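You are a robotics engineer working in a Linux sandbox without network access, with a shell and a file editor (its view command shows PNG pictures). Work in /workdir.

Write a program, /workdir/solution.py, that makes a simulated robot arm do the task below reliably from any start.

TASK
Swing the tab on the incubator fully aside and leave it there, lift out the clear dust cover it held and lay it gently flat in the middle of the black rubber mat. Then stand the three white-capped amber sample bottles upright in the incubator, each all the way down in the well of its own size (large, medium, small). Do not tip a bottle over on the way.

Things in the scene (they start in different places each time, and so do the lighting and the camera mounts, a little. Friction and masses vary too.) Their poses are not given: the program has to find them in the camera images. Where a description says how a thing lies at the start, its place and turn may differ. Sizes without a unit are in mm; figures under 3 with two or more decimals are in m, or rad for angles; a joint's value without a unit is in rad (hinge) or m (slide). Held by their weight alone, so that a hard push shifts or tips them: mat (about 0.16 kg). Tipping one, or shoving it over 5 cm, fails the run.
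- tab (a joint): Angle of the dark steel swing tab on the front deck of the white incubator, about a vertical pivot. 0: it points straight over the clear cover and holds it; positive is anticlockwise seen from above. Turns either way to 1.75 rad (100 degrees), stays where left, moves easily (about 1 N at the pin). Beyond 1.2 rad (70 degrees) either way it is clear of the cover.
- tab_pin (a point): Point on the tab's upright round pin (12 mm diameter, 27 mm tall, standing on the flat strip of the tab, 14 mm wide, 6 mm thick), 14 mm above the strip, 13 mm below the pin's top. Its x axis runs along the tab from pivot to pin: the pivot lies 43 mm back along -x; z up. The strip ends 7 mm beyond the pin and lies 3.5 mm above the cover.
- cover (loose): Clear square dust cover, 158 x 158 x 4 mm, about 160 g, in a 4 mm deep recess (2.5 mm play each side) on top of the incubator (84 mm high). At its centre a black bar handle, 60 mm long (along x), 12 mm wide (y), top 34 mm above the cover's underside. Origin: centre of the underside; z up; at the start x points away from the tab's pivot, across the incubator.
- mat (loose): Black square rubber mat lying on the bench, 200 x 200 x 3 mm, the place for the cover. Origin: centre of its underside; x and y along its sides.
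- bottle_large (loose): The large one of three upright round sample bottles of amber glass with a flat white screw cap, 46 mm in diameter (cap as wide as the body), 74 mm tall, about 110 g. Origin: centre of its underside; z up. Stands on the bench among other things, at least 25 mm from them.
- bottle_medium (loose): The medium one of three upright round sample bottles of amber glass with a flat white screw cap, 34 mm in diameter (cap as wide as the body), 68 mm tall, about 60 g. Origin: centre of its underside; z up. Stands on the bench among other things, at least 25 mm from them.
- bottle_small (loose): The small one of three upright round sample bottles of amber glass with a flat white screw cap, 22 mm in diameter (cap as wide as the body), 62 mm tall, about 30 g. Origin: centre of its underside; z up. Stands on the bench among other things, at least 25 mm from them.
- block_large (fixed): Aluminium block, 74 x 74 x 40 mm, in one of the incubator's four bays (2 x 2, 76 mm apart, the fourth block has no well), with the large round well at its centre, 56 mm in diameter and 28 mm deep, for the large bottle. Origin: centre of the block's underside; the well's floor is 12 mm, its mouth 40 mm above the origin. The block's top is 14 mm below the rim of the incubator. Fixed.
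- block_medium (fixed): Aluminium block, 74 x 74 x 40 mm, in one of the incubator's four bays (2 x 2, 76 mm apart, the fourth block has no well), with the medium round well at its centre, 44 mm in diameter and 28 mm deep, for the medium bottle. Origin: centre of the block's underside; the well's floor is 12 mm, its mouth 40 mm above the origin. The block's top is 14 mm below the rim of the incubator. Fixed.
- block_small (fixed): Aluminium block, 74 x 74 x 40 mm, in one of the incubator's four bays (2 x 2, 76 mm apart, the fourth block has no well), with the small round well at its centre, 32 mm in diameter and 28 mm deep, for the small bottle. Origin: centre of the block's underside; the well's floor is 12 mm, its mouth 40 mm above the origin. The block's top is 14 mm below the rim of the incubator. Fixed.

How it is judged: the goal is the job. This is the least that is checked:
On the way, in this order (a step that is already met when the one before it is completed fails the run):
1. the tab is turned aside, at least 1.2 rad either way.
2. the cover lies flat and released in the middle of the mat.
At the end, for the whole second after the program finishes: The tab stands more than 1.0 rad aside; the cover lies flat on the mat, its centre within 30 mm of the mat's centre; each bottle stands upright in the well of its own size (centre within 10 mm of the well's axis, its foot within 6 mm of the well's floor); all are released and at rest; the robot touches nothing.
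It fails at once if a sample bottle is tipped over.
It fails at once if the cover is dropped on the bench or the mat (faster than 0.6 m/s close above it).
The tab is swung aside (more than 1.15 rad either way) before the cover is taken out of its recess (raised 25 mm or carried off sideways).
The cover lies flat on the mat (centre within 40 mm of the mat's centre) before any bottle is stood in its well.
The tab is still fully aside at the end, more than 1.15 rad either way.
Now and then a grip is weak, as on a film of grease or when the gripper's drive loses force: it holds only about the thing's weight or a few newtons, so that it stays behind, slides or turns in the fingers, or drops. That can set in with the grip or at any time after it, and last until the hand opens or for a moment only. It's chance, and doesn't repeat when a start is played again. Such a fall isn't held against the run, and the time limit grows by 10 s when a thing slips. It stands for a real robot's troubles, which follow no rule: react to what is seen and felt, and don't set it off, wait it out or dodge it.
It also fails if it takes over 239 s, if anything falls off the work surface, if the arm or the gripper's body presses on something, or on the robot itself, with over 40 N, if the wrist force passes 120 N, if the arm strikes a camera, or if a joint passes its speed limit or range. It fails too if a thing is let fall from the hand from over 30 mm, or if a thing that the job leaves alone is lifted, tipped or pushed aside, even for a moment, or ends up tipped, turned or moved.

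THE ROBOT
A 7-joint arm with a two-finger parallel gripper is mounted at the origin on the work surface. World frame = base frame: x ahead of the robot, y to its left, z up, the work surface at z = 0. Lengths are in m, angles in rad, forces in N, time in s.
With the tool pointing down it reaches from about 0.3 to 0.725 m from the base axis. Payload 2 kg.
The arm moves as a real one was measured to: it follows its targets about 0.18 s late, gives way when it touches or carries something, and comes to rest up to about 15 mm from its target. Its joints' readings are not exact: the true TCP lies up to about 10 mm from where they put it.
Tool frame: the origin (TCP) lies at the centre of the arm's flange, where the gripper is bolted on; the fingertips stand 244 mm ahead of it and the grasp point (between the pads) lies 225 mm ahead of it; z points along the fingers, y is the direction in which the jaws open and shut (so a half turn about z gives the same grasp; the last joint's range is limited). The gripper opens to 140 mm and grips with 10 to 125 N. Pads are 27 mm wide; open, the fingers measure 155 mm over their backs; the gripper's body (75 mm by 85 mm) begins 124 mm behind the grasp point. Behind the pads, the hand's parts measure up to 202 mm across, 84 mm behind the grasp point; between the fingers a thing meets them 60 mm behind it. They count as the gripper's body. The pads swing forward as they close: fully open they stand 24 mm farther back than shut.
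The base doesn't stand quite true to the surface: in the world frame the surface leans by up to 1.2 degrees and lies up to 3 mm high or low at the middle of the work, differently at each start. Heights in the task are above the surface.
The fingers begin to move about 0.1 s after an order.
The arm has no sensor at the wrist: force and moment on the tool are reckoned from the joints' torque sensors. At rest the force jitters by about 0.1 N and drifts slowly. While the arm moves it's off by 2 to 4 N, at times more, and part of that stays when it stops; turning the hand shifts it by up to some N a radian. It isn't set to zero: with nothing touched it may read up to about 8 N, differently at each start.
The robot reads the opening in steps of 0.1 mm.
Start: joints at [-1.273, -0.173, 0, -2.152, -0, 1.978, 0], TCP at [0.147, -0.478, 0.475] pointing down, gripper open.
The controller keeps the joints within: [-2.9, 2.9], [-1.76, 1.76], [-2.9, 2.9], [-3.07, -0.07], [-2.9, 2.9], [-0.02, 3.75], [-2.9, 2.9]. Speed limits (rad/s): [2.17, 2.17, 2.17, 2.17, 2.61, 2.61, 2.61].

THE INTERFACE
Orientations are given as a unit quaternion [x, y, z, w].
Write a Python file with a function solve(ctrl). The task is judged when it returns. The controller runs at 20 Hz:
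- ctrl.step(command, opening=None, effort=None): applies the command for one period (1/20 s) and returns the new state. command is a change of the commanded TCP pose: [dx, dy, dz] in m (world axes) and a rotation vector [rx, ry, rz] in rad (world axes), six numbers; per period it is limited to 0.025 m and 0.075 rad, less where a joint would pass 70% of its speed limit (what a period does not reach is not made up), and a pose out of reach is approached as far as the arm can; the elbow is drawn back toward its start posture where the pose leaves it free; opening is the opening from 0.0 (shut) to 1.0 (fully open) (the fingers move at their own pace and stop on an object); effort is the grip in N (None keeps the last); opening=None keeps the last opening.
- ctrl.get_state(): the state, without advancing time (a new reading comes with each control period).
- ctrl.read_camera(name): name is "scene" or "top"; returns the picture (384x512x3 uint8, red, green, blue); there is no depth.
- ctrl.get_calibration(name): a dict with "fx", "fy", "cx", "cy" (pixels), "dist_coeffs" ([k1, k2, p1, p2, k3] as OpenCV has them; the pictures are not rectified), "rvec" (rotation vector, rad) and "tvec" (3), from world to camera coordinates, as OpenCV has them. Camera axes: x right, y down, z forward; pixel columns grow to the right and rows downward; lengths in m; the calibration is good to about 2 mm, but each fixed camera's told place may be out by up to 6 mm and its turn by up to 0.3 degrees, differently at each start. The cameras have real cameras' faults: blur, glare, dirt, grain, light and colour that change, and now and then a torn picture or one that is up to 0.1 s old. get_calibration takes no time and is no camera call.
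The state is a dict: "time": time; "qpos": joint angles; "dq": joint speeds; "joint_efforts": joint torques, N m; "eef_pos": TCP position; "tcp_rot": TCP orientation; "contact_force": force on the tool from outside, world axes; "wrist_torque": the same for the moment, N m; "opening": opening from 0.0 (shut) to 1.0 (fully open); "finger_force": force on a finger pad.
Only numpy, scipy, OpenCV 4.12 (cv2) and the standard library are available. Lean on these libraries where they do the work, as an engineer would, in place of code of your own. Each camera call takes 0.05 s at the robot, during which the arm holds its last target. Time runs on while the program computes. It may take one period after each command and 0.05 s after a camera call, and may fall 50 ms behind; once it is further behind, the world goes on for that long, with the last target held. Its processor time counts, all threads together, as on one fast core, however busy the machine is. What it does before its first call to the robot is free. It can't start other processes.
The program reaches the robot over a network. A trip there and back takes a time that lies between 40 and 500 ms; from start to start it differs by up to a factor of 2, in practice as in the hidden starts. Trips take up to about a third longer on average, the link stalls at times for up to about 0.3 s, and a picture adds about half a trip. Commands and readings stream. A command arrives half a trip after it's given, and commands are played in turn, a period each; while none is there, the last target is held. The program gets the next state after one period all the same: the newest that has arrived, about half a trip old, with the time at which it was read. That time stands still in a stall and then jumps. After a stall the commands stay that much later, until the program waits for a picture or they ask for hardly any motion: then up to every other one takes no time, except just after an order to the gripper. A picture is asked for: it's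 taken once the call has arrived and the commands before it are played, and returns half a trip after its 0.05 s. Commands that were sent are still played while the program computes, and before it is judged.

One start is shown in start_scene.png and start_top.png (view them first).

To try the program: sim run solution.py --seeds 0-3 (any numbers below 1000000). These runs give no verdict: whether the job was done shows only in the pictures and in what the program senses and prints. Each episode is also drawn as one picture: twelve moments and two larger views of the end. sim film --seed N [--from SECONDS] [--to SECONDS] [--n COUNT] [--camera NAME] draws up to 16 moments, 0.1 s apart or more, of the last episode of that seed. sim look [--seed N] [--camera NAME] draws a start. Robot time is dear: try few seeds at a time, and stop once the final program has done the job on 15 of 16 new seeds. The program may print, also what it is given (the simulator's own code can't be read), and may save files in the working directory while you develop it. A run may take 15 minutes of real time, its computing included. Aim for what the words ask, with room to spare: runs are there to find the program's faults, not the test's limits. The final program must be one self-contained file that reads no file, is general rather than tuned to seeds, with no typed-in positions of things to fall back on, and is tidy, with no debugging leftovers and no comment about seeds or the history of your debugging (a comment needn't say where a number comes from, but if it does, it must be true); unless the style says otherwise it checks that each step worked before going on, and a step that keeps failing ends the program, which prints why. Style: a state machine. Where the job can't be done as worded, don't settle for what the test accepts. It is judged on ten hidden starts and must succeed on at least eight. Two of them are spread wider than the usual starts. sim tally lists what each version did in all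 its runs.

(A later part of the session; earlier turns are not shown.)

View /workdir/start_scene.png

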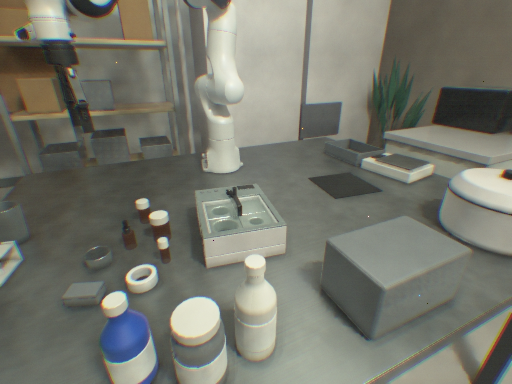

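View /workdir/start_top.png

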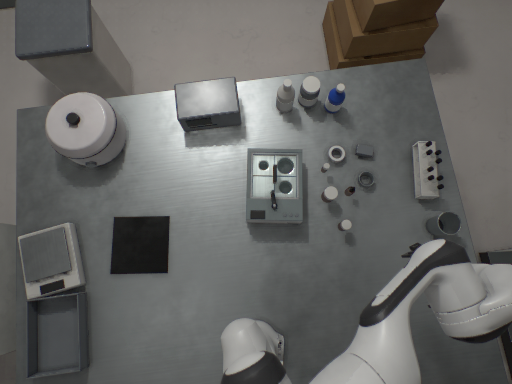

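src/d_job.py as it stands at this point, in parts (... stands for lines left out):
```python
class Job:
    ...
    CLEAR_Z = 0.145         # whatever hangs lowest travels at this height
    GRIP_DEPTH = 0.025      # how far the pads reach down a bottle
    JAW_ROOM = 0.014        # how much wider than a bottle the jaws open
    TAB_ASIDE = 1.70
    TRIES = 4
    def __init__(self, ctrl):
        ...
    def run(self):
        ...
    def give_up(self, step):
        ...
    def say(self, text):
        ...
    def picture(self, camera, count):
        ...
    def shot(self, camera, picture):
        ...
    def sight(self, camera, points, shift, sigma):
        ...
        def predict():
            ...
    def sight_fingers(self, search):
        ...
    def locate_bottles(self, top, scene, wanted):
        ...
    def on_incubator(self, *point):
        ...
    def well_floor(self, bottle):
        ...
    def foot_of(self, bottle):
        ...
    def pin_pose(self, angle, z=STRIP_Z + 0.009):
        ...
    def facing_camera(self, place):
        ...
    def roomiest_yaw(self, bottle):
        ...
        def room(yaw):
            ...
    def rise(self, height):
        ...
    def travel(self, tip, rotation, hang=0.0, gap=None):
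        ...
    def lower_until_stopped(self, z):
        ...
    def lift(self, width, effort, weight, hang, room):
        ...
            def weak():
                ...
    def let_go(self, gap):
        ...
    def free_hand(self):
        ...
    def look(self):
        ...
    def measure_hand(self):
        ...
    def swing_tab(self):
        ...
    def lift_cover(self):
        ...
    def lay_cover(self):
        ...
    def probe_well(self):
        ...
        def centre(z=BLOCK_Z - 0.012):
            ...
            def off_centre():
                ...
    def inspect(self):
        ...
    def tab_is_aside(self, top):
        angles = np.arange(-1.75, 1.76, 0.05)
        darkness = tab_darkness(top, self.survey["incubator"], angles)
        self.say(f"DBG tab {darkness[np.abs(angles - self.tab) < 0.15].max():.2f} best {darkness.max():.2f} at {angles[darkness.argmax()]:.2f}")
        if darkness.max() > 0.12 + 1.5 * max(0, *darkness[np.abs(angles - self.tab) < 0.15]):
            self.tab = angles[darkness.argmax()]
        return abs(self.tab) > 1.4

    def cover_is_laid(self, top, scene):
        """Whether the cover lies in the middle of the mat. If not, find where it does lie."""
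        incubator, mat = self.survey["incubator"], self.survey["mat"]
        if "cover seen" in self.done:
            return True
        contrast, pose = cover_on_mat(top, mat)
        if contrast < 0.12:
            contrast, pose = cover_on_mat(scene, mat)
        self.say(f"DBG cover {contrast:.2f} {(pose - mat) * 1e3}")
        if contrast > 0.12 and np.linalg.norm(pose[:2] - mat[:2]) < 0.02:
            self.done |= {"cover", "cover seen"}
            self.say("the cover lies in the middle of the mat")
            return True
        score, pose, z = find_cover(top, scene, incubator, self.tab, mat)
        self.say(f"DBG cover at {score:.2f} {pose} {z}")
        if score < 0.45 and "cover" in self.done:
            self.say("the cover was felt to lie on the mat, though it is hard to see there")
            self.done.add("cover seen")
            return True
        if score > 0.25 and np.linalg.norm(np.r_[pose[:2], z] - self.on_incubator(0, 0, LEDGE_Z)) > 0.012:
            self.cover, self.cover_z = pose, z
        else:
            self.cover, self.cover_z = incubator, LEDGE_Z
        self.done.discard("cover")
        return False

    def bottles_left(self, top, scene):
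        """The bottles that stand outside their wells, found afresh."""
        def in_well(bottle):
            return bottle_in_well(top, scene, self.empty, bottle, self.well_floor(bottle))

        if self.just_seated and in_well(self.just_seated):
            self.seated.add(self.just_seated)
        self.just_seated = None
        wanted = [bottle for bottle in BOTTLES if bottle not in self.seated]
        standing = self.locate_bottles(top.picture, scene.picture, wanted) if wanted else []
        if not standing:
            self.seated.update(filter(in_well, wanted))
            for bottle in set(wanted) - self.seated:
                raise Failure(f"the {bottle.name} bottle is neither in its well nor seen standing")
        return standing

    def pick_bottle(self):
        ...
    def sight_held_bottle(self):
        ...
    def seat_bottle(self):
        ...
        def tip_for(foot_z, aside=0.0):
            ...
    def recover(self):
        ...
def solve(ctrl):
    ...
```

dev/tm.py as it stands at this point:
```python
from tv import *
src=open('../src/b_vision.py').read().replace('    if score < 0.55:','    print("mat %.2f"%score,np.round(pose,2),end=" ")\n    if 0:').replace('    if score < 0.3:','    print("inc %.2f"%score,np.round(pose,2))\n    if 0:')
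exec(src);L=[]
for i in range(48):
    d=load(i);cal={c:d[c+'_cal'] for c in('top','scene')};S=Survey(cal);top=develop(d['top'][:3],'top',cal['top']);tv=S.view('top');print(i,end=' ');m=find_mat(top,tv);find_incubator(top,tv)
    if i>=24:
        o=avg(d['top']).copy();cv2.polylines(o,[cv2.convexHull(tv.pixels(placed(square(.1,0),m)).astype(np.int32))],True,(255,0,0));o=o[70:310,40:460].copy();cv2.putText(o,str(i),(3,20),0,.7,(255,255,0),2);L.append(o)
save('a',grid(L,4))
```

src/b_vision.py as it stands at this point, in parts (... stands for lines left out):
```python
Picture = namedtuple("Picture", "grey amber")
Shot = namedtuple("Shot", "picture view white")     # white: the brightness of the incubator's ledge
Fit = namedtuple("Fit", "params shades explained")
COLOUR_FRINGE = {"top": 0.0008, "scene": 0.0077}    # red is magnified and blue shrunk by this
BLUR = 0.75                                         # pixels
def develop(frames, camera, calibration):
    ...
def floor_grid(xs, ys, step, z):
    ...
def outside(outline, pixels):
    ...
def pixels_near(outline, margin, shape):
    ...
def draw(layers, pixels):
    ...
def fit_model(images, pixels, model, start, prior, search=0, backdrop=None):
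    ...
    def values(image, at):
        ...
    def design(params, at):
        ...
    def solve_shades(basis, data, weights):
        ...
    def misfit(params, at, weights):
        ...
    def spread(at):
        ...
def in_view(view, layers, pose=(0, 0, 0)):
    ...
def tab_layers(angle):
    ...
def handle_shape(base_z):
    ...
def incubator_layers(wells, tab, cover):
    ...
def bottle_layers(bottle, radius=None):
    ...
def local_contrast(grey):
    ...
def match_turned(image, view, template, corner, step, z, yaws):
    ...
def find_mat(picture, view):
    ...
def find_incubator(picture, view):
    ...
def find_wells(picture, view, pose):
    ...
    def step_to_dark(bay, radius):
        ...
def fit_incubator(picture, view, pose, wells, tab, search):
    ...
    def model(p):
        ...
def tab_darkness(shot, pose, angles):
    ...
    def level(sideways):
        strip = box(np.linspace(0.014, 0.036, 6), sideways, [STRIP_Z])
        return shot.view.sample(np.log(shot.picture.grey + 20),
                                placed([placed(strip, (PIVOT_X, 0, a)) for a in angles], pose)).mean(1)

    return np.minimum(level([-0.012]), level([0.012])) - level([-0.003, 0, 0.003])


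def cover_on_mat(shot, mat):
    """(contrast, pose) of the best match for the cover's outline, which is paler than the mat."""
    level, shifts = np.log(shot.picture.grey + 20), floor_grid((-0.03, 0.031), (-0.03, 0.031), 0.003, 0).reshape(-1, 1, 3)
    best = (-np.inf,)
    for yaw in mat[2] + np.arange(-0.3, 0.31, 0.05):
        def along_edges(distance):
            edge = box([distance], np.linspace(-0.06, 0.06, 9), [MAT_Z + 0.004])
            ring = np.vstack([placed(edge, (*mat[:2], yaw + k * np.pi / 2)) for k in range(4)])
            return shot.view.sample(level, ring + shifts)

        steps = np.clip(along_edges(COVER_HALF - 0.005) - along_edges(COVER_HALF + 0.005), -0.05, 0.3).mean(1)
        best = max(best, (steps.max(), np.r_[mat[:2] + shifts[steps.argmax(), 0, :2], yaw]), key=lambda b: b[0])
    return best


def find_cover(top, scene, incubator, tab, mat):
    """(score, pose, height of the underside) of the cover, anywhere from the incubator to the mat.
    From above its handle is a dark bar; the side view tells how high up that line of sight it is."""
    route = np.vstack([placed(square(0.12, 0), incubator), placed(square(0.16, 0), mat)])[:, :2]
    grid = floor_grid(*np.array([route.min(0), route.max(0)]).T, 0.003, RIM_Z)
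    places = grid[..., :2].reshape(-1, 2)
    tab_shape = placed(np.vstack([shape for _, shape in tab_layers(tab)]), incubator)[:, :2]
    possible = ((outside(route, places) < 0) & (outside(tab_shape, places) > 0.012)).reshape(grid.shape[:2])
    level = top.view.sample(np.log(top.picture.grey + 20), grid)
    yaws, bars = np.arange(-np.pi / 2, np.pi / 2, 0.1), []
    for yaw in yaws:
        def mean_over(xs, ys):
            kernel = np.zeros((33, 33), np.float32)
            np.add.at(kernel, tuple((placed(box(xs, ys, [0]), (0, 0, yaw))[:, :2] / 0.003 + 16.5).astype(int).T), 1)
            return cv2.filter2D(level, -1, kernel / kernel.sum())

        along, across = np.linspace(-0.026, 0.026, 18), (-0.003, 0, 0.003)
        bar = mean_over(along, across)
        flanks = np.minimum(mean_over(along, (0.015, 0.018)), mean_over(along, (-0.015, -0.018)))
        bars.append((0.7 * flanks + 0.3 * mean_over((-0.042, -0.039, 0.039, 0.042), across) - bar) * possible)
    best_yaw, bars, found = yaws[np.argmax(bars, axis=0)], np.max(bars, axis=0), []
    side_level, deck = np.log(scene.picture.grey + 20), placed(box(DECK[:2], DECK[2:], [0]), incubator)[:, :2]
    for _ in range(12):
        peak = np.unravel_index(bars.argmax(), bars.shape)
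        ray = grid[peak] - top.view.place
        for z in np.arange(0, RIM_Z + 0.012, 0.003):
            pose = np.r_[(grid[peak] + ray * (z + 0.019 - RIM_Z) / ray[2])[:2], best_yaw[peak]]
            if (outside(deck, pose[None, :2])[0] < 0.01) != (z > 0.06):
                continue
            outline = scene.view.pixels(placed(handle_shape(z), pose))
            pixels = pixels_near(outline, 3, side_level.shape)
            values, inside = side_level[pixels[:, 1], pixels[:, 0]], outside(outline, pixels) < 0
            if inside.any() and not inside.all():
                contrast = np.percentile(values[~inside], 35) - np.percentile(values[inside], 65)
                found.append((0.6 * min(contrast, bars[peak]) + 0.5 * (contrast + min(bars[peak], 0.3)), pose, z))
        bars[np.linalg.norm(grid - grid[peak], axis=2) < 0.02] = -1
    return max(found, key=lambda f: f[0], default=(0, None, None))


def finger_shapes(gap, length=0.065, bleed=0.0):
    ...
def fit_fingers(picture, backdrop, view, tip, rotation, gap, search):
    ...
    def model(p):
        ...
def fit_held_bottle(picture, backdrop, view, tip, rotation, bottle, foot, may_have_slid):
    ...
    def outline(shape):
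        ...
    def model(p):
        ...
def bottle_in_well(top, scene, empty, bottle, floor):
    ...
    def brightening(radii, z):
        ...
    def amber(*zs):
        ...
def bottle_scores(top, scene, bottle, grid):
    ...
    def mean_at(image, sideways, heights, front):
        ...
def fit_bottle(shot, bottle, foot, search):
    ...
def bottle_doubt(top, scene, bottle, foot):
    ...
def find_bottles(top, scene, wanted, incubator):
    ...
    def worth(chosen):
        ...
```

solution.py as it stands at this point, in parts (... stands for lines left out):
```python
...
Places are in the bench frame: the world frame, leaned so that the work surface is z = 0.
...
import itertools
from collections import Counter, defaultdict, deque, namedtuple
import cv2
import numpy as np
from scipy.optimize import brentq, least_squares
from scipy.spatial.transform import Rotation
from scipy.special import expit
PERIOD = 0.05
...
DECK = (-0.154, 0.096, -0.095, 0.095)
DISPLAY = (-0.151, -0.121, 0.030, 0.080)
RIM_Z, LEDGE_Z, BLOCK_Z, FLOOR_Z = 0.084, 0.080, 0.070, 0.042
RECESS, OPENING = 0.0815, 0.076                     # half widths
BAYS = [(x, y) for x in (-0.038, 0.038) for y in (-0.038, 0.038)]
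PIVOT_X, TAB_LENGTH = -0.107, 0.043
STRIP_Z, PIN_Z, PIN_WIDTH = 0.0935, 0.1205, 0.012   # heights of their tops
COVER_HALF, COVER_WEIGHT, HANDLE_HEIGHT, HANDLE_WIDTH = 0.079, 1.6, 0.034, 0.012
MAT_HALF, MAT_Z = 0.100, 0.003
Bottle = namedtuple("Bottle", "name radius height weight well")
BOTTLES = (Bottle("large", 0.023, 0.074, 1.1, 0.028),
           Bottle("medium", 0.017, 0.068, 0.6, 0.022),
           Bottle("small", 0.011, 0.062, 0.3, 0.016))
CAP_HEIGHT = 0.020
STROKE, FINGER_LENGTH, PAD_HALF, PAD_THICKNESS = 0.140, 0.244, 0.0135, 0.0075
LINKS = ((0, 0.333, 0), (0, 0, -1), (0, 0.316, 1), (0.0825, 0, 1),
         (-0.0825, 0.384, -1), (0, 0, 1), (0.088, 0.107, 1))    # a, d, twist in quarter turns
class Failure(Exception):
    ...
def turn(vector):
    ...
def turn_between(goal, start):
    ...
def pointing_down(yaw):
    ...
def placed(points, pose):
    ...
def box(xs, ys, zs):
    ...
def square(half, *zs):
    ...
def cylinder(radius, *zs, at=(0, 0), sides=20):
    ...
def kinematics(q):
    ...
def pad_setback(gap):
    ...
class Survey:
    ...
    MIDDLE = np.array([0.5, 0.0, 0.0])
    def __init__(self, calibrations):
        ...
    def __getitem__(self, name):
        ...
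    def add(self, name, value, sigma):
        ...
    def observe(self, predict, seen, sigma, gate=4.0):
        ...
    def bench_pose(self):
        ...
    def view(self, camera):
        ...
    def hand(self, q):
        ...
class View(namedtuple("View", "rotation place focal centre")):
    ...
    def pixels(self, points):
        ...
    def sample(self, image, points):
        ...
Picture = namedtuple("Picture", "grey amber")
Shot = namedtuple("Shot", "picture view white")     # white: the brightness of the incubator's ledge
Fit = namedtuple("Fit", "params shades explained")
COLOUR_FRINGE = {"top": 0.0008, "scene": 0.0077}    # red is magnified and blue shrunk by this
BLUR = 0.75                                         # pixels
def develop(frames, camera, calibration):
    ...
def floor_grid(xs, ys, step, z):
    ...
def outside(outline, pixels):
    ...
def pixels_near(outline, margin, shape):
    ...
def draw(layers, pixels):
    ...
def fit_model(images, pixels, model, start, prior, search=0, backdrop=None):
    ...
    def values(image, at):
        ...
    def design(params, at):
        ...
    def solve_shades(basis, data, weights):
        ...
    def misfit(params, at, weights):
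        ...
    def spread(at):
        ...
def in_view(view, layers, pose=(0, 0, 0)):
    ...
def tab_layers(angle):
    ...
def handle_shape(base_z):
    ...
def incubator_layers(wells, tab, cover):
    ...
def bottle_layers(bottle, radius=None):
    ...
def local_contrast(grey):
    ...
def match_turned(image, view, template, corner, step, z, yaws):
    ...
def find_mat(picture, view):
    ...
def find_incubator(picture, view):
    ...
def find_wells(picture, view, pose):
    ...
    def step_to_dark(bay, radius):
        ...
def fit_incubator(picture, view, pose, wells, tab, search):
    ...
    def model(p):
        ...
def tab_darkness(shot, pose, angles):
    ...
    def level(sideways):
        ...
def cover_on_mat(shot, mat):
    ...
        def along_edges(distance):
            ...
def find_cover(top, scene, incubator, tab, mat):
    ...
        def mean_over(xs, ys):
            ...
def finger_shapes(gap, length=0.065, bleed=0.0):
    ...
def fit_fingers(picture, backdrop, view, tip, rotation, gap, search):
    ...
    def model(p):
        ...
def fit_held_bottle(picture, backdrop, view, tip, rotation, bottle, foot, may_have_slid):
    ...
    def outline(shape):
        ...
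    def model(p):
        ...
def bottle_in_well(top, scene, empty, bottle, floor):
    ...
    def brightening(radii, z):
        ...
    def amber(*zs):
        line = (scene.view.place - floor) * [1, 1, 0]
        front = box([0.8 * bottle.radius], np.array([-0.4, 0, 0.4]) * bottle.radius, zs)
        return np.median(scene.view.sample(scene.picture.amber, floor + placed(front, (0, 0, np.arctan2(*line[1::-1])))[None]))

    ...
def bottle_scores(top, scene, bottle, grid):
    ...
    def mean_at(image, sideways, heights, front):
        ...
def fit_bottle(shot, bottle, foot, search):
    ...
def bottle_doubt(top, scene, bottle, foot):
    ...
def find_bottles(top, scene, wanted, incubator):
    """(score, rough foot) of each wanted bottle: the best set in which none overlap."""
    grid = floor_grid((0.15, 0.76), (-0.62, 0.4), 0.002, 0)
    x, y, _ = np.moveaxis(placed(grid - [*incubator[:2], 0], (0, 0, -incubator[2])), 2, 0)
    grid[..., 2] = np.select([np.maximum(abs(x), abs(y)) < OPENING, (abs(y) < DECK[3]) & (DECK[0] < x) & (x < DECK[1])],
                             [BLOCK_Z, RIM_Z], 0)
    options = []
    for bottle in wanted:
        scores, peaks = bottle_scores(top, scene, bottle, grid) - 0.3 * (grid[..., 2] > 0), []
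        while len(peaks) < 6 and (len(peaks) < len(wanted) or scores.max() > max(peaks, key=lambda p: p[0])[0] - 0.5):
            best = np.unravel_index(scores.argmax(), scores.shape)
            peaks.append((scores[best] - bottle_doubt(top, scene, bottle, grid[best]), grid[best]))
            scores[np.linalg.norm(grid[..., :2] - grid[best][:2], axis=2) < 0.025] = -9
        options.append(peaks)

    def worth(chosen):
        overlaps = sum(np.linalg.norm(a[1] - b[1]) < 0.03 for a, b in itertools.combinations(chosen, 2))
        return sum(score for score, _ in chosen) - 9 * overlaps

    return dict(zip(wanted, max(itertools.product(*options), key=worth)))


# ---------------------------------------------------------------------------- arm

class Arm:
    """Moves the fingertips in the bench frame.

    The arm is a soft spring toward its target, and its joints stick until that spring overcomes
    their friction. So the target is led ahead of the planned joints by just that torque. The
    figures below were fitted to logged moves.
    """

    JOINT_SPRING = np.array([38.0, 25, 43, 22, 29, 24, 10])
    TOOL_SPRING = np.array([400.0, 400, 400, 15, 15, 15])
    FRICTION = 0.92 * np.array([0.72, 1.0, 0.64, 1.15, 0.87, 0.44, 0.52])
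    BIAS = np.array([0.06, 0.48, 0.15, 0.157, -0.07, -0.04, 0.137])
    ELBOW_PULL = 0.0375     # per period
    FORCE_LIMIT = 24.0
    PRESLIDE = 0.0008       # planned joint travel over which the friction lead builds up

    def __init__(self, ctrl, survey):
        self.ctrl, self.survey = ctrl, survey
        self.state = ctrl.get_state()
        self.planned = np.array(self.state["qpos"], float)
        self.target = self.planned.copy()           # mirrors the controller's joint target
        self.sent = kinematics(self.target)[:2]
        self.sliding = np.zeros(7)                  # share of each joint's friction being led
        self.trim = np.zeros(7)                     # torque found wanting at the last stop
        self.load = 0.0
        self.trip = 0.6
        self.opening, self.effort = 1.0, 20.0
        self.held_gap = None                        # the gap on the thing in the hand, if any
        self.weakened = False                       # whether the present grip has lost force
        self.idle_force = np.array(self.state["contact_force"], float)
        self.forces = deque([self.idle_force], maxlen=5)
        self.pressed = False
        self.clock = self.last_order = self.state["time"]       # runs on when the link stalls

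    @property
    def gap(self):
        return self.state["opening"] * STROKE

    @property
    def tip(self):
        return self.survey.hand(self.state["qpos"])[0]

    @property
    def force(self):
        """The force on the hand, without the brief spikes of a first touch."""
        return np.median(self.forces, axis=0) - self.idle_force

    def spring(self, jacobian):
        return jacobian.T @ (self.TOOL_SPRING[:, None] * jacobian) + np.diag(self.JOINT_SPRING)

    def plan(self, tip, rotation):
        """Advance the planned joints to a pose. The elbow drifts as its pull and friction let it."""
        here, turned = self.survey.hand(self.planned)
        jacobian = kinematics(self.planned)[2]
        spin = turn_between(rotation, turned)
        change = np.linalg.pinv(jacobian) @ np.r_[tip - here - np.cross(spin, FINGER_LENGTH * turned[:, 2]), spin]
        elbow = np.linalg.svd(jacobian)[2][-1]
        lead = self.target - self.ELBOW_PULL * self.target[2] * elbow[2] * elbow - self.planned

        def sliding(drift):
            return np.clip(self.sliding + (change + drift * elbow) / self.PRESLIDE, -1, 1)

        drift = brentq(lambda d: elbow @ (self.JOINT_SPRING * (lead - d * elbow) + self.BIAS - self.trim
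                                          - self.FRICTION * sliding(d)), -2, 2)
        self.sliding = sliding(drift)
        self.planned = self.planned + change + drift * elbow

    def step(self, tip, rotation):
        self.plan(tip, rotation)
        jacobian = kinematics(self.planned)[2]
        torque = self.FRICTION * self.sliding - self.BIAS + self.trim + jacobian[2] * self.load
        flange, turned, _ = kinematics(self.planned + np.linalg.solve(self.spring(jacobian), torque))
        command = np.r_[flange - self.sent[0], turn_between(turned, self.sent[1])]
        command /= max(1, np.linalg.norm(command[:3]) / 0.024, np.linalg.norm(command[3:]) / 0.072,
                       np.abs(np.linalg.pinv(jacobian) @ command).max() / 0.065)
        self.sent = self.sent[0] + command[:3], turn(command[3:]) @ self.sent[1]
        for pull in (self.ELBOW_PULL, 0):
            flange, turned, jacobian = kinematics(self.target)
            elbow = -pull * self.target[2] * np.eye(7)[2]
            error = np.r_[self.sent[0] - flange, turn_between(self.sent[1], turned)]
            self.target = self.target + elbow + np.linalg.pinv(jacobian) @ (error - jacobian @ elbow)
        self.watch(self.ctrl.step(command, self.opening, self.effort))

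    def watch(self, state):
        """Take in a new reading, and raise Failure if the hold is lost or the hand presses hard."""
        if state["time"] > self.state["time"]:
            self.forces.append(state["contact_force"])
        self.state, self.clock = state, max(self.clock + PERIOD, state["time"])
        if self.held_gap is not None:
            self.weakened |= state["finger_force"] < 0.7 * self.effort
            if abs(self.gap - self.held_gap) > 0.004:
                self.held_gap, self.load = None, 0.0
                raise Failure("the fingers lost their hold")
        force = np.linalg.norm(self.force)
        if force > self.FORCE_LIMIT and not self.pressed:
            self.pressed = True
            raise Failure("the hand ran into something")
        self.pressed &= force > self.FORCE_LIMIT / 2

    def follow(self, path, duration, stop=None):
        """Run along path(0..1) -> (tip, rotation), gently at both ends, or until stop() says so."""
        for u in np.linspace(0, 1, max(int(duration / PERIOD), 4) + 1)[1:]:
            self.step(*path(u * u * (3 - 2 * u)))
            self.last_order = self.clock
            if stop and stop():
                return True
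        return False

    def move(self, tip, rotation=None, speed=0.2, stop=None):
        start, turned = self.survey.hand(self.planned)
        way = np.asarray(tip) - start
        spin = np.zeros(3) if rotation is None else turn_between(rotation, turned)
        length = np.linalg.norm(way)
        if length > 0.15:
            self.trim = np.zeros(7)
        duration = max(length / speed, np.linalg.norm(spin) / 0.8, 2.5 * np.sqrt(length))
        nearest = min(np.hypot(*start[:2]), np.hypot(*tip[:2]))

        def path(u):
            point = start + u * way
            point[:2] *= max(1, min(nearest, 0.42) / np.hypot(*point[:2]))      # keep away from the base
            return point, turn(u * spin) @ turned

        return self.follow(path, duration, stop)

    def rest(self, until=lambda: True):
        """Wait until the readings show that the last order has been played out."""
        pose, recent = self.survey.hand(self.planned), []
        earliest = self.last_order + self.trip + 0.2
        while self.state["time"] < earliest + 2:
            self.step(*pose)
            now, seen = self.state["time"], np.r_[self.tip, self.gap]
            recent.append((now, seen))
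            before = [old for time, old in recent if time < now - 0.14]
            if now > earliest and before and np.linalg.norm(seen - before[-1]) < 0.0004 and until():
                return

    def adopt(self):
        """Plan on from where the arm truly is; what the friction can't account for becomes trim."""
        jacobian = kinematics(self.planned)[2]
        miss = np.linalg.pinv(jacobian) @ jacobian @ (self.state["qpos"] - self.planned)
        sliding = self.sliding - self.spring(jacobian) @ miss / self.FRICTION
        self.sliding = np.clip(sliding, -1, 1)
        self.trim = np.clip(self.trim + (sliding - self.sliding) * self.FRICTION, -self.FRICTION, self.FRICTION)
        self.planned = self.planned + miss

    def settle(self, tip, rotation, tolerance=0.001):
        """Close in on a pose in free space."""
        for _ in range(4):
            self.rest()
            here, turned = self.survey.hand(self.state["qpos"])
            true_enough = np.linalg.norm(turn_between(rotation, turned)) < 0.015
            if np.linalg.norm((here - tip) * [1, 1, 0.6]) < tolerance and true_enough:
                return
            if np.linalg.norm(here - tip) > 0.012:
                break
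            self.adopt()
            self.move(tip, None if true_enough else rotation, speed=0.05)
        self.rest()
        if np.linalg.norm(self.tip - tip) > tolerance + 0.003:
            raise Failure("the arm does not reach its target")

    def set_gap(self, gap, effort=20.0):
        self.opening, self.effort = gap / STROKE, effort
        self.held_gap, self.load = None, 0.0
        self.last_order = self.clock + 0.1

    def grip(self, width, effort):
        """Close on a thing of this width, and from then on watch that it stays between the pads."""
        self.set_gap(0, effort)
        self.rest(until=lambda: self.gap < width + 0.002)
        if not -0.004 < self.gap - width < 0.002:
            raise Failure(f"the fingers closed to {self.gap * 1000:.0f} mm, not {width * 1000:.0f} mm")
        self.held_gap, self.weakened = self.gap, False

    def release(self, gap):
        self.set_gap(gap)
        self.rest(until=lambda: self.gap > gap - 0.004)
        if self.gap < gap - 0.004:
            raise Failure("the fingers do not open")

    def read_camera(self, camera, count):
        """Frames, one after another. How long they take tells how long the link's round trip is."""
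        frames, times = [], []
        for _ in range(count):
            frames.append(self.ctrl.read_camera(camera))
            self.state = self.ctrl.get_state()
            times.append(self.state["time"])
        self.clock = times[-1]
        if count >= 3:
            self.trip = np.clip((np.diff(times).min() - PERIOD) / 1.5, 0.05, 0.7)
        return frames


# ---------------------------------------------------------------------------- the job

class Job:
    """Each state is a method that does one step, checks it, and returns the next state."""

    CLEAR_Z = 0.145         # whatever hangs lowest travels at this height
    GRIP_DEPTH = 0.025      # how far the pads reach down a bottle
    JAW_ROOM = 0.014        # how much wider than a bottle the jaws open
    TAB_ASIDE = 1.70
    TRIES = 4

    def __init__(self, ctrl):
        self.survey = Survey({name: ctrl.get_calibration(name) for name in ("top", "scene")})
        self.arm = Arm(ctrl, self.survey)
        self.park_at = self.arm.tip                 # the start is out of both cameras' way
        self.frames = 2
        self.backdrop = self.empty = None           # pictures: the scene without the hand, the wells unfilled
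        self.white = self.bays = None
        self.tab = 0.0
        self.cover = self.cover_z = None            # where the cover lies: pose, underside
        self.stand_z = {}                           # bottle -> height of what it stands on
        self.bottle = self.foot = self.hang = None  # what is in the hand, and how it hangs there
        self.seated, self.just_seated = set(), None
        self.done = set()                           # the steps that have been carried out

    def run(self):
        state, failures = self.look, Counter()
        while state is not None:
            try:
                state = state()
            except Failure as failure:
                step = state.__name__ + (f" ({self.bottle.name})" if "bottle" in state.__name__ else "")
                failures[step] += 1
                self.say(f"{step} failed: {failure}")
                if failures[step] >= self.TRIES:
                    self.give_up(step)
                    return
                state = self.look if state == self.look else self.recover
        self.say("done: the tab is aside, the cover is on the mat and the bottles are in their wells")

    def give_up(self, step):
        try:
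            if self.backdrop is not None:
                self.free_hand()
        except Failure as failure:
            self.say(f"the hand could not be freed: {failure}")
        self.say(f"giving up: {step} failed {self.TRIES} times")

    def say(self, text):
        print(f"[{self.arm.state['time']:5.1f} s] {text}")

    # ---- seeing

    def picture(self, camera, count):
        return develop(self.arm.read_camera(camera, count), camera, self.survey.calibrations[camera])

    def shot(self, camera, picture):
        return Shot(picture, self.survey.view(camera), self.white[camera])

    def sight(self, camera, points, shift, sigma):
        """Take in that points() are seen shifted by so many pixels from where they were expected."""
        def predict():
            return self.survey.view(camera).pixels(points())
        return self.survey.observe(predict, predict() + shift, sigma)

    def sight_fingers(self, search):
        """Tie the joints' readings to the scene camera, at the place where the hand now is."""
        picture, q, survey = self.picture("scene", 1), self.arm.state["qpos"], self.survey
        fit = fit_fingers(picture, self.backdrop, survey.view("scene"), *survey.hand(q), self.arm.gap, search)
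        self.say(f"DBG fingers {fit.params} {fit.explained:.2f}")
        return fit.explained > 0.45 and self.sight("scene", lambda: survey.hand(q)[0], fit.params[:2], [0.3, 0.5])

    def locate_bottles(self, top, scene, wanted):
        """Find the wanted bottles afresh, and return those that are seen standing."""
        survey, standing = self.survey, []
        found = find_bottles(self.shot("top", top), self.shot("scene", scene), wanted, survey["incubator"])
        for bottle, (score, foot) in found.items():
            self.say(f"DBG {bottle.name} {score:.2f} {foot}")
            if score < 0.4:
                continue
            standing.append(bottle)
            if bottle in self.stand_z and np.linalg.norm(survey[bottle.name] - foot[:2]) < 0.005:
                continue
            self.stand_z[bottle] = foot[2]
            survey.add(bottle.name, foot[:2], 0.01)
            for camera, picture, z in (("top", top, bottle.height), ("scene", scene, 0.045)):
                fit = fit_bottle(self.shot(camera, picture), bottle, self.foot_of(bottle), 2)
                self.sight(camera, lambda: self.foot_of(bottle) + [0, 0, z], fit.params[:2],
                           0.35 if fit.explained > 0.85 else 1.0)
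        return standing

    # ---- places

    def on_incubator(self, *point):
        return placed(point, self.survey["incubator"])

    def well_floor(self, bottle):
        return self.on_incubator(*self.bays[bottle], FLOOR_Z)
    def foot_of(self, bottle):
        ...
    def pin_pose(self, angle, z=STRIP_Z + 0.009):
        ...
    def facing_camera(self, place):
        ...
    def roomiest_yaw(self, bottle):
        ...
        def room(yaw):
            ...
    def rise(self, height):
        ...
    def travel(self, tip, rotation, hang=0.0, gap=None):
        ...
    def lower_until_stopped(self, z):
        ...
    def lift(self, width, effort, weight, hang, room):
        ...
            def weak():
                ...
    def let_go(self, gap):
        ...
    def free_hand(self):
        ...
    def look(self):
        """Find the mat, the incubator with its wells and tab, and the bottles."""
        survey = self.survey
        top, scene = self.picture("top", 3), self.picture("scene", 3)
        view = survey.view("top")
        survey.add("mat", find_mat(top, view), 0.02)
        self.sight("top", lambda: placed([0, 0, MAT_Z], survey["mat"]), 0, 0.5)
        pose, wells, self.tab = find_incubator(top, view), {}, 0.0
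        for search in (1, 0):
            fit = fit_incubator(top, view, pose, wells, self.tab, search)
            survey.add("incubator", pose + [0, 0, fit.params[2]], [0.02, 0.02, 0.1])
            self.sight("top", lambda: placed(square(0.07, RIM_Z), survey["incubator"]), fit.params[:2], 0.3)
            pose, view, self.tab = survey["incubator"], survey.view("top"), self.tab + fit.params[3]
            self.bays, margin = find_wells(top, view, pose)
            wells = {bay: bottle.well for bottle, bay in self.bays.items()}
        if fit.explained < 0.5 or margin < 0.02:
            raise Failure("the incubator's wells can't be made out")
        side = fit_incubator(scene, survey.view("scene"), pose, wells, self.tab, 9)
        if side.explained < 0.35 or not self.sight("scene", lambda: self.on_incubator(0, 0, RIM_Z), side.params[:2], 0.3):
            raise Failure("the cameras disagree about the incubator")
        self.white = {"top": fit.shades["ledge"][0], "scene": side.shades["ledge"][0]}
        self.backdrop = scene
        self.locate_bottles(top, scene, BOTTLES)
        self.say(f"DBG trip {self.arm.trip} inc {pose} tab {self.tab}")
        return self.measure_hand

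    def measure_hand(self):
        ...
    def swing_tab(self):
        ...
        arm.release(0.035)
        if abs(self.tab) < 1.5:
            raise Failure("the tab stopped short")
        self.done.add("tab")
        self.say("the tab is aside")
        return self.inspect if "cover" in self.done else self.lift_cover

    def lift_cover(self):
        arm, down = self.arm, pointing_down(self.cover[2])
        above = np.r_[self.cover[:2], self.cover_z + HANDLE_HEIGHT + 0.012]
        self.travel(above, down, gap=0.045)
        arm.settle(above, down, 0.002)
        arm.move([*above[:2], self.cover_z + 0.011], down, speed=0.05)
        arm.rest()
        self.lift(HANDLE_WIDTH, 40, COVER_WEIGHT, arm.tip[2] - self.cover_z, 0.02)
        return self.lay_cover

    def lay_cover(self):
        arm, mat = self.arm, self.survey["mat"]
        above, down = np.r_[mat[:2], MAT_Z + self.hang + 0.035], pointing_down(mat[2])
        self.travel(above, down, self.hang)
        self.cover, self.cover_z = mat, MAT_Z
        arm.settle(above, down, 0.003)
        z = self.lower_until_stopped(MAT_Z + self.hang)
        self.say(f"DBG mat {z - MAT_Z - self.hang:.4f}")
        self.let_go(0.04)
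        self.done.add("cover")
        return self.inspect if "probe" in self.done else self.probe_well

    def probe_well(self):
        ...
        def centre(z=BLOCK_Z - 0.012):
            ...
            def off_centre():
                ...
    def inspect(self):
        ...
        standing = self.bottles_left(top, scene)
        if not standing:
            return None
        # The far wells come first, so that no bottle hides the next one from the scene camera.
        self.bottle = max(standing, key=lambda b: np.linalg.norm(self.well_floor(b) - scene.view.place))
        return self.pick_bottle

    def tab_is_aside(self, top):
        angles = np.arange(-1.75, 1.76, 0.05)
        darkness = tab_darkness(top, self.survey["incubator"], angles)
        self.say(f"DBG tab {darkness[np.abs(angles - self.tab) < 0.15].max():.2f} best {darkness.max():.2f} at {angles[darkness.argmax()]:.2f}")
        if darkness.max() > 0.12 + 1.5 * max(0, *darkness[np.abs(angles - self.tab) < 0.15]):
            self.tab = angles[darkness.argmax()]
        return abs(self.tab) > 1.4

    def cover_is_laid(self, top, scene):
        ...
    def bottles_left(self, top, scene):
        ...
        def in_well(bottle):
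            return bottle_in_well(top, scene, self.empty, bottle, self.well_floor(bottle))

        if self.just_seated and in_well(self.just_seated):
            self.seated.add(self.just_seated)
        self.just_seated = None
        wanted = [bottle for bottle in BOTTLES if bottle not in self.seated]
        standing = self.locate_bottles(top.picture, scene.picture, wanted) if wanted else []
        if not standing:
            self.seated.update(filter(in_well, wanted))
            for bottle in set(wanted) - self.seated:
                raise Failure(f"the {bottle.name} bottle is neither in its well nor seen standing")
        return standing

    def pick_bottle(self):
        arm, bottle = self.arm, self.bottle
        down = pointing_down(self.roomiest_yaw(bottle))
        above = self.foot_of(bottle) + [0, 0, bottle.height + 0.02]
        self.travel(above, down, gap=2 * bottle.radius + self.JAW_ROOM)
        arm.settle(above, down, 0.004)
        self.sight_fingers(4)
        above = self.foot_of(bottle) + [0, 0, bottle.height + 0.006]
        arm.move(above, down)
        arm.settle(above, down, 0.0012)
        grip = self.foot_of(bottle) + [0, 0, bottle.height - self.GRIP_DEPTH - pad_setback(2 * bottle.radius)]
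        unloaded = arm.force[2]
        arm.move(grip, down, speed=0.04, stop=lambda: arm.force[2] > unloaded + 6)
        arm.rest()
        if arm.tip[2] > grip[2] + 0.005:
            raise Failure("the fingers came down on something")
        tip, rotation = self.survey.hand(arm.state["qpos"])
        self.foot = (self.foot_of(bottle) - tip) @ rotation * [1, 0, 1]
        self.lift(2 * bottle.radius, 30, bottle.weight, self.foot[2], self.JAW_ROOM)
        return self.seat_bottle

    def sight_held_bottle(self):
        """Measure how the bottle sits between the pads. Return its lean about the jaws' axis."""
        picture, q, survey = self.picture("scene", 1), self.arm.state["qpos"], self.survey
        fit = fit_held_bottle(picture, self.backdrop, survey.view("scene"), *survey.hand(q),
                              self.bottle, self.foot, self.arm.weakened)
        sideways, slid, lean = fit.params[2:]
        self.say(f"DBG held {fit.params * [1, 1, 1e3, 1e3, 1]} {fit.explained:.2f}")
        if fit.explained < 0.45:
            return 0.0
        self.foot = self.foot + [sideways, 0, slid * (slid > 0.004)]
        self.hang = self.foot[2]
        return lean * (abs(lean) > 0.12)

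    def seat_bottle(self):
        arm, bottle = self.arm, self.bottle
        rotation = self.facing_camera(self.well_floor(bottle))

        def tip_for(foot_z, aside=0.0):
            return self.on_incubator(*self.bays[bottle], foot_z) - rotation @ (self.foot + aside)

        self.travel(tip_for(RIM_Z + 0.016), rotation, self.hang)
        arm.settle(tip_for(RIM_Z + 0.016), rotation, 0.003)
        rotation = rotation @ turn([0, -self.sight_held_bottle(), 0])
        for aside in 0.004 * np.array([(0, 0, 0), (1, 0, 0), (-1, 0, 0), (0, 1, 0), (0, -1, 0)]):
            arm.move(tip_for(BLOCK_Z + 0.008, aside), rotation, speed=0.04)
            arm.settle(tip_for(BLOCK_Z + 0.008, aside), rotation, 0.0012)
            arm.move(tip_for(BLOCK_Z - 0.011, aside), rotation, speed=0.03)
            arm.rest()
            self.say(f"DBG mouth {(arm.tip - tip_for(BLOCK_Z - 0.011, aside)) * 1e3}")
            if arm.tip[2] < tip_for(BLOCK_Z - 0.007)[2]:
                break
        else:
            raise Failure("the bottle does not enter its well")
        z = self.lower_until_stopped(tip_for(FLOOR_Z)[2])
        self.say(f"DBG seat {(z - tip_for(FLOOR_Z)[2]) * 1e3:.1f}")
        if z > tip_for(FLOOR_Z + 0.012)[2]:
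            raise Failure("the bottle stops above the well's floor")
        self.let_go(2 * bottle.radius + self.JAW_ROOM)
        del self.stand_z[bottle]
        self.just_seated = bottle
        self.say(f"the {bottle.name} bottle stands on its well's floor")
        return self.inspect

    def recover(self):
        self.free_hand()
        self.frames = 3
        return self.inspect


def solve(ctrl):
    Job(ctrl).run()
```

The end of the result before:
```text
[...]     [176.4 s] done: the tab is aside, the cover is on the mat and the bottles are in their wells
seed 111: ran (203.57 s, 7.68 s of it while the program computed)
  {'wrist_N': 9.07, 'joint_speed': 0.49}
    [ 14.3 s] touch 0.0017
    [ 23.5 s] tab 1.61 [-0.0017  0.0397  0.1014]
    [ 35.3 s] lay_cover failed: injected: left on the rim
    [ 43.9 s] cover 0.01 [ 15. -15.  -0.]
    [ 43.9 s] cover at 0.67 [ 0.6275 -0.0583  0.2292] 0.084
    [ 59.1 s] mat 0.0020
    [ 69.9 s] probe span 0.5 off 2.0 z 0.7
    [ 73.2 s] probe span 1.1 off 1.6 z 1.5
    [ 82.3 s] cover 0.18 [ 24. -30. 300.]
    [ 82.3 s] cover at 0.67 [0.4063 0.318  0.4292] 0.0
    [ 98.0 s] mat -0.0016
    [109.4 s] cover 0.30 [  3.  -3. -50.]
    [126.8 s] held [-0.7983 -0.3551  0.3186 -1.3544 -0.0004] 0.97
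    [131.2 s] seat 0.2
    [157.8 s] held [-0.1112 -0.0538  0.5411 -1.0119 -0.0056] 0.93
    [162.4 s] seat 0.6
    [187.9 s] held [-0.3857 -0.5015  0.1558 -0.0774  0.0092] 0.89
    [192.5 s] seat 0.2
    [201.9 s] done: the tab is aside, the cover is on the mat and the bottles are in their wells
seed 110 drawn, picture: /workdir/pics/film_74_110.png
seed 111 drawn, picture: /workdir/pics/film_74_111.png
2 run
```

```bash
cd /workdir; python3 - <<'E'
p='src/d_job.py'; s=open(p).read()
a=s.index('    def cover_is_laid'); b=s.index('    def bottles_left')
s=s[:a]+'''    def cover_is_laid(self, top, scene):
        """Whether the cover lies in the middle of the mat. If not, find where it does lie."""
        if "cover seen" in self.done:
            return True
        incubator, mat = self.survey["incubator"], self.survey["mat"]
        pose, z = cover_on_mat(top, mat), MAT_Z
        if pose is None:
            pose = cover_on_mat(scene, mat)
        if pose is None:
            score, pose, z = find_cover(top, scene, incubator, self.tab, mat)
            if score < 0.45 and "cover" in self.done:
                self.say("the cover is hard to see, but it was felt to come to rest on the mat")
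                pose, z = mat, MAT_Z
            elif score < 0.25 or np.linalg.norm(np.r_[pose[:2], z] - self.on_incubator(0, 0, LEDGE_Z)) < 0.012:
                pose, z = incubator, LEDGE_Z
        self.cover, self.cover_z = pose, z
        self.say(f"DBG cover {(pose - mat) * 1e3} {z}")
        if np.linalg.norm(pose[:2] - mat[:2]) > 0.02:
            self.done.discard("cover")
            return False
        self.done |= {"cover", "cover seen"}
        self.say("the cover lies in the middle of the mat")
        return True

'''+s[b:]
open(p,'w').write(s)
p='src/b_vision.py'; s=open(p).read()
a=s.index('def cover_on_mat'); b=s.index('def find_cover')
s=s[:a]+'''def cover_on_mat(shot, mat):
    """The pose of the cover's outline, which is paler than the mat; None if it does not show."""
    level = np.log(shot.picture.grey + 20)
    shifts = floor_grid((-0.048, 0.049), (-0.048, 0.049), 0.003, 0).reshape(-1, 1, 3)
    best, pose = 0.12, None
    for yaw in mat[2] + np.arange(-0.4, 0.41, 0.05):
        def along_edges(distance):
            edge = box([distance], np.linspace(-0.06, 0.06, 9), [MAT_Z + 0.004])
            ring = np.vstack([placed(edge, (*mat[:2], yaw + k * np.pi / 2)) for k in range(4)])
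            return shot.view.sample(level, ring + shifts)

        steps = np.clip(along_edges(COVER_HALF - 0.005) - along_edges(COVER_HALF + 0.005), -0.05, 0.3).mean(1)
        if steps.max() > best:
            best, pose = steps.max(), np.r_[mat[:2] + shifts[steps.argmax(), 0, :2], yaw]
    return pose


'''+s[b:]
open(p,'w').write(s)
E
cat dev/tc.py dev/common.py dev/hb.py
```

```text
from tl import *
def one(sd):
    log=pickle.load(open('../data/run%s.pkl'%sd,'rb'));d={e[1]+'_cal':e[2] for e in log if e[0]=='cal'}
    P=[(e[1],e[2]) for e in log if e[0]=='pic'];d['top']=[p for c,p in P[:3]];d['scene']=[p for c,p in P[3:6]]
    j=Job(Still(d));o=io.StringIO()
    with contextlib.redirect_stdout(io.StringIO()): j.look()
    with contextlib.redirect_stdout(o):
      empty=None
      for i in range(len(P)-1):
        if P[i][0]=='top' and P[i+1][0]=='scene':
            T,C=(j.shot(c,develop([p],c,d[c+'_cal'])) for c,p in P[i:i+2]);c,p=cover_on_mat(T,j.survey['mat']);f=find_cover(T,C,j.survey['incubator'],1.7 if i>3 else j.tab,j.survey['mat'])
            print(sd,i,'cover %.2f'%c,((p-j.survey['mat'])*1e3).round(),'scene %.2f'%cover_on_mat(C,j.survey['mat'])[0],'find %.2f'%f[0],f[1].round(3),round(f[2],3))
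            if i>3:
                empty=empty or T.picture;print([bottle_in_well(T,C,empty,b,j.well_floor(b)) for b in BOTTLES])
    return o.getvalue().replace('\nDBG well',' |').replace('\n[',' [')
with mp.Pool(4) as P: print(''.join(P.map(one,sys.argv[1:])))
import pickle,cv2,numpy as np
np.set_printoptions(precision=4,suppress=True,linewidth=160)
def load(i): return pickle.load(open(f'/workdir/data/s{i}.pkl','rb'))
def proj(k,P):
    R=cv2.Rodrigues(k['rvec'])[0];c=P@R.T+k['tvec']
    return np.stack([k['fx']*c[...,0]/c[...,2]+k['cx'],k['fy']*c[...,1]/c[...,2]+k['cy']],-1)
def ortho(img,k,x0,x1,y0,y1,z,res):
    X,Y=np.meshgrid(np.arange(x1,x0,-res),np.arange(y1,y0,-res),indexing='ij')
    uv=proj(k,np.stack([X,Y,0*X+z],-1)).astype(np.float32)
    return cv2.remap(img,uv[...,0],uv[...,1],cv2.INTER_CUBIC)
def avg(L): return np.mean(L,0).astype(np.uint8)
def save(n,img): cv2.imwrite('/tmp/'+n+'.png',np.clip(img,0,255).astype(np.uint8)[...,::-1] if img.ndim==3 else np.clip(img,0,255).astype(np.uint8))
def grid(L,n):
    L=list(L)
    while len(L)%n: L.append(L[0]*0)
    return np.vstack([np.hstack(L[i:i+n]) for i in range(0,len(L),n)])
from scipy.spatial.transform import Rotation as Rot
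DH=[(0,.333,0),(0,0,-np.pi/2),(0,.316,np.pi/2),(.0825,0,np.pi/2),(-.0825,.384,-np.pi/2),(0,0,np.pi/2),(.088,0,np.pi/2)]
def fk(q):
    T=np.eye(4);Z=[];O=[]
    for (a,d,al),t in zip(DH,q):
        ca,sa,c,s=np.cos(al),np.sin(al),np.cos(t),np.sin(t)
        T=T@np.array([[c,-s,0,a],[s*ca,c*ca,-sa,-d*sa],[s*sa,c*sa,ca,d*ca],[0,0,0,1]]);Z.append(T[:3,2]);O.append(T[:3,3])
    p=T[:3,3]+.107*T[:3,2];Z=np.array(Z)
    return p,T[:3,:3],np.vstack([np.cross(Z,p-np.array(O)).T,Z.T])
def plot(ts,Ys,name,W=1800,H=200,labels=None):
    out=[];cols=[(220,0,0),(0,150,0),(0,0,255),(0,0,0),(200,120,0),(160,0,160),(0,160,160)]
    for n,Y in enumerate(Ys):
        Y=np.array(Y).reshape(len(ts),-1);im=np.full((H,W,3),255,np.uint8);lo,hi=Y.min(),Y.max()+1e-9
        x=((ts-ts[0])/(ts[-1]-ts[0])*(W-1)).astype(int)
        for t in range(int(ts[0])+1,int(ts[-1])+1):
            xx=int((t-ts[0])/(ts[-1]-ts[0])*(W-1));cv2.line(im,(xx,0),(xx,H),(230,230,230))
            if t%2==0: cv2.putText(im,str(t),(xx,H-3),0,.35,(90,90,90))
        y0=int((hi)/(hi-lo)*(H-1));cv2.line(im,(0,y0),(W,y0),(170,170,170))
        for j in range(Y.shape[1]): cv2.polylines(im,[np.c_[x,((hi-Y[:,j])/(hi-lo)*(H-1)).astype(int)].astype(np.int32)],False,cols[j%7],1,cv2.LINE_AA)
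        cv2.putText(im,'%s [%.4g, %.4g]'%(labels[n] if labels else '',lo,hi),(5,14),0,.5,(0,0,0));im[-1]=0;out.append(im)
    save(name,np.vstack(out))
import sys;seeds=sys.argv[2:];sys.argv=sys.argv[:2]
from acc import *
from tv import ov
import multiprocessing as mp
def one(sd):
    calls=[];orig=M.fit_held_bottle
    def spy(*a): f=orig(*a);calls.append((a,f));return f
    M.fit_held_bottle=spy;log=pickle.load(open('../data/run%s.pkl'%sd,'rb'));j=Job(Replay(log))
    with contextlib.redirect_stdout(io.StringIO()):
        try: j.run()
        except Exception as e: print(repr(e),file=sys.stderr)
    M.fit_held_bottle=orig;L=[]
    for (pic,bd,v,tip,R,b,foot),f in calls:
        p=f.params[2:];hang=turn([0,p[2],0])@np.diag([1,-1,-1]);im=np.clip(np.dstack([pic.grey*np.exp(pic.amber),pic.grey,pic.grey]),0,255).astype(np.uint8)
        o=ov(im,[('g',v.pixels(tip+(s@hang.T+foot+[p[0],0,p[1]])@R.T)) for n,s in bottle_layers(b)[:3:2]],f.params[:2],v.pixels(tip+R@foot)-[0,10],(20,26),6,(0,255,0))
        cv2.putText(o,'%s %.2f %.1f %.1f'%(sd,f.explained,p[0]*1e3,p[1]*1e3),(3,15),0,.5,(255,255,0));L.append(o)
    top=develop([[e for e in log if e[0]=='pic' and e[1]=='top'][-1][2]],'top',j.survey.calibrations['top']);v=j.survey.view('top');out=[]
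    for b in BOTTLES:
        c=j.on_incubator(*j.bays[b],FLOOR_Z)
        def model(p): return [(n,v.pixels(s+c+[p[0],p[1],0])) for n,s in [('well',cylinder(b.well,.028)-[p[0],p[1],0]),('glass',cylinder(b.radius,.028,b.height-.02))]+bottle_layers(b)[2:3]+[('cap',cylinder(b.radius-.0012,b.height))]]
        f=fit_model([top.grey],pixels_near(v.pixels(cylinder(b.radius,b.height)+c),3,top.grey.shape),model,[0,0,0,0],[.01,.01,.004,.004])
        los=(c-j.survey.view('scene').place)[:2];los/=np.linalg.norm(los)
        out.append('%s depth %4.1f right %4.1f'%(b.name,f.params[2:]@los*1e3,f.params[2:]@[los[1],-los[0]]*1e3))
    print(sd,' | '.join(out),j.survey['joints']*1e3)
    return L
with mp.Pool(4) as P: save('a',grid(sum(P.map(one,seeds),[]),8))
```

```bash
cd /workdir; cp -r src src_dbg; python3 - <<'E'
import re
def rep(s,a,b):
    assert s.count(a)==1,(a,s.count(a)); return s.replace(a,b)
p='src/d_job.py'; s=open(p).read()
s=''.join(l for l in s.splitlines(True) if 'DBG' not in l)
s=rep(s,'''        z = self.lower_until_stopped(MAT_Z + self.hang)
''','''        self.lower_until_stopped(MAT_Z + self.hang)
''')
s=rep(s,'''        z = self.lower_until_stopped(tip_for(FLOOR_Z)[2])
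        if z > tip_for(FLOOR_Z + 0.012)[2]:''','''        if self.lower_until_stopped(tip_for(FLOOR_Z)[2]) > tip_for(FLOOR_Z + 0.012)[2]:''')
s=rep(s,'''            for bottle in set(wanted) - self.seated:
                raise Failure(f"the {bottle.name} bottle is neither in its well nor seen standing")
''','''            lost = [bottle.name for bottle in wanted if bottle not in self.seated]
            if lost:
                raise Failure(f"the {lost[0]} bottle is neither in its well nor seen standing")
''')
s=rep(s,'''        if side.explained < 0.35 or not self.sight("scene", lambda: self.on_incubator(0, 0, RIM_Z), side.params[:2], 0.3):
''','''        if side.explained < 0.35 or not self.sight("scene", lambda: self.on_incubator(0, 0, RIM_Z),
                                                   side.params[:2], 0.3):
''')
s=rep(s,'''        self.frames = 2
''','''        self.frames = 2                             # merged into one picture when inspecting
''')
s=rep(s,'''        self.white = self.bays = None
        self.tab = 0.0
''','''        self.white = None                           # camera -> brightness of the incubator's ledge
        self.bays = None                            # bottle -> place of its well in the incubator
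        self.tab = 0.0                              # the tab's angle
''')
s=rep(s,'''    def lift_cover(self):
''','''    def lift_cover(self):
        """Take the cover by its handle, wherever it lies."""
''')
s=rep(s,'''    def lay_cover(self):
''','''    def lay_cover(self):
        """Lower the cover until the mat is felt to bear it, then let go."""
''')
s=rep(s,'''    def pick_bottle(self):
''','''    def pick_bottle(self):
        """Take the chosen bottle by its cap, from above."""
''')
s=rep(s,'''    def seat_bottle(self):
''','''    def seat_bottle(self):
        """Feel the bottle into the well's mouth and down to its floor, then let go."""
''')
s=rep(s,'''    def recover(self):
''','''    def recover(self):
        """After a failed step: empty the hand, then look again, more carefully."""
''')
# the checks that inspect relies on belong with the other seeing methods
a=s.index('    def tab_is_aside'); b=s.index('    def pick_bottle'); checks=s[a:b]; s=s[:a]+s[b:]
a=s.index('    def sight_held_bottle'); b=s.index('    def seat_bottle'); held=s[a:b]; s=s[:a]+s[b:]
s=rep(s,'    def locate_bottles(',held+'    def locate_bottles(')
s=rep(s,'    # ---- places\n','    # ---- checking\n\n'+checks+'    # ---- places\n')
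s=rep(s,'''    def tab_is_aside(self, top):
''','''    def tab_is_aside(self, top):
        """Go by where the hand left the tab, unless the picture clearly shows it elsewhere."""
''')
open(p,'w').write(s)
p='src/b_vision.py'; s=open(p).read()
s=''.join(l for l in s.splitlines(True) if 'DBG' not in l)
s=rep(s,'''        return np.median(scene.view.sample(scene.picture.amber, floor + placed(front, (0, 0, np.arctan2(*line[1::-1])))[None]))
''','''        points = floor + placed(front, (0, 0, np.arctan2(line[1], line[0])))
        return np.median(scene.view.sample(scene.picture.amber, points[None]))
''')
s=rep(s,'''    grid[..., 2] = np.select([np.maximum(abs(x), abs(y)) < OPENING, (abs(y) < DECK[3]) & (DECK[0] < x) & (x < DECK[1])],
                             [BLOCK_Z, RIM_Z], 0)
''','''    on_blocks, on_deck = np.maximum(abs(x), abs(y)) < OPENING, (abs(y) < DECK[3]) & (DECK[0] < x) & (x < DECK[1])
    grid[..., 2] = np.select([on_blocks, on_deck], [BLOCK_Z, RIM_Z], 0)
''')
open(p,'w').write(s)
E
cat src/a_geometry.py src/b_vision.py src/c_arm.py src/d_job.py > solution.py; awk 'length>120{print FNR": "length}' solution.py; grep -n -i -E 'dbg|seed|open\(' solution.py; python3 -m pyflakes solution.py 2>&1 | head; cat dev/tl.py
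```

```text
from common import *
import sys,io,contextlib,multiprocessing as mp,time
exec(''.join(open('../src/'+f).read() for f in('a_geometry.py','b_vision.py','c_arm.py','d_job.py')));cv2.setNumThreads(1)
class Still:
    def __init__(s,d): s.d=d;s.n=0;s.t=0
    def get_calibration(s,n): return s.d[n+'_cal']
    def get_state(s): return dict(time=s.t,qpos=np.array([-1.273,-0.173,0,-2.152,0,1.978,0]),contact_force=np.zeros(3),opening=1)
    def read_camera(s,n): s.n+=1;s.t+=.5;return s.d[n][s.n%3]
def one(i):
    d=load(i);j=Job(Still(d));o=io.StringIO();t=time.process_time()
    with contextlib.redirect_stdout(o): j.look()
    t=time.process_time()-t
    T,C=(j.shot(c,develop(d[c][:2],c,d[c+'_cal'])) for c in('top','scene'));A=np.r_[j.tab,np.arange(-1.75,1.76,.05)];D=tab_darkness(T,j.survey['incubator'],A)
    try: c,z=find_cover(T,C,j.survey['incubator'],j.tab,j.survey['mat']);cs='%s z %.0f'%(((c-j.survey['incubator'])*1e3).round(),z*1e3)
    except Failure: cs='NOCOVER'
    j.cover_z=0
    with contextlib.redirect_stdout(io.StringIO()): on=j.cover_is_on_mat(T)
    L=o.getvalue().split('\n')
    return '%2d %.1fs '%(i,t)+' '.join(l.split('DBG ')[1].split(' ',1)[1] for l in L[:3])+' tab %.2f/%.2f d %.2f/%.2f '%(j.tab,A[D.argmax()],D[0],D.max())+cs+' '+str(on)+str([round(float(j.roomiest_yaw(b)),2) for b in j.stand_z])
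if __name__=='__main__':
  np.set_printoptions(precision=3)
  with mp.Pool(4) as P: print('\n'.join(P.map(one,range(int(sys.argv[1]),int(sys.argv[2])))))
```

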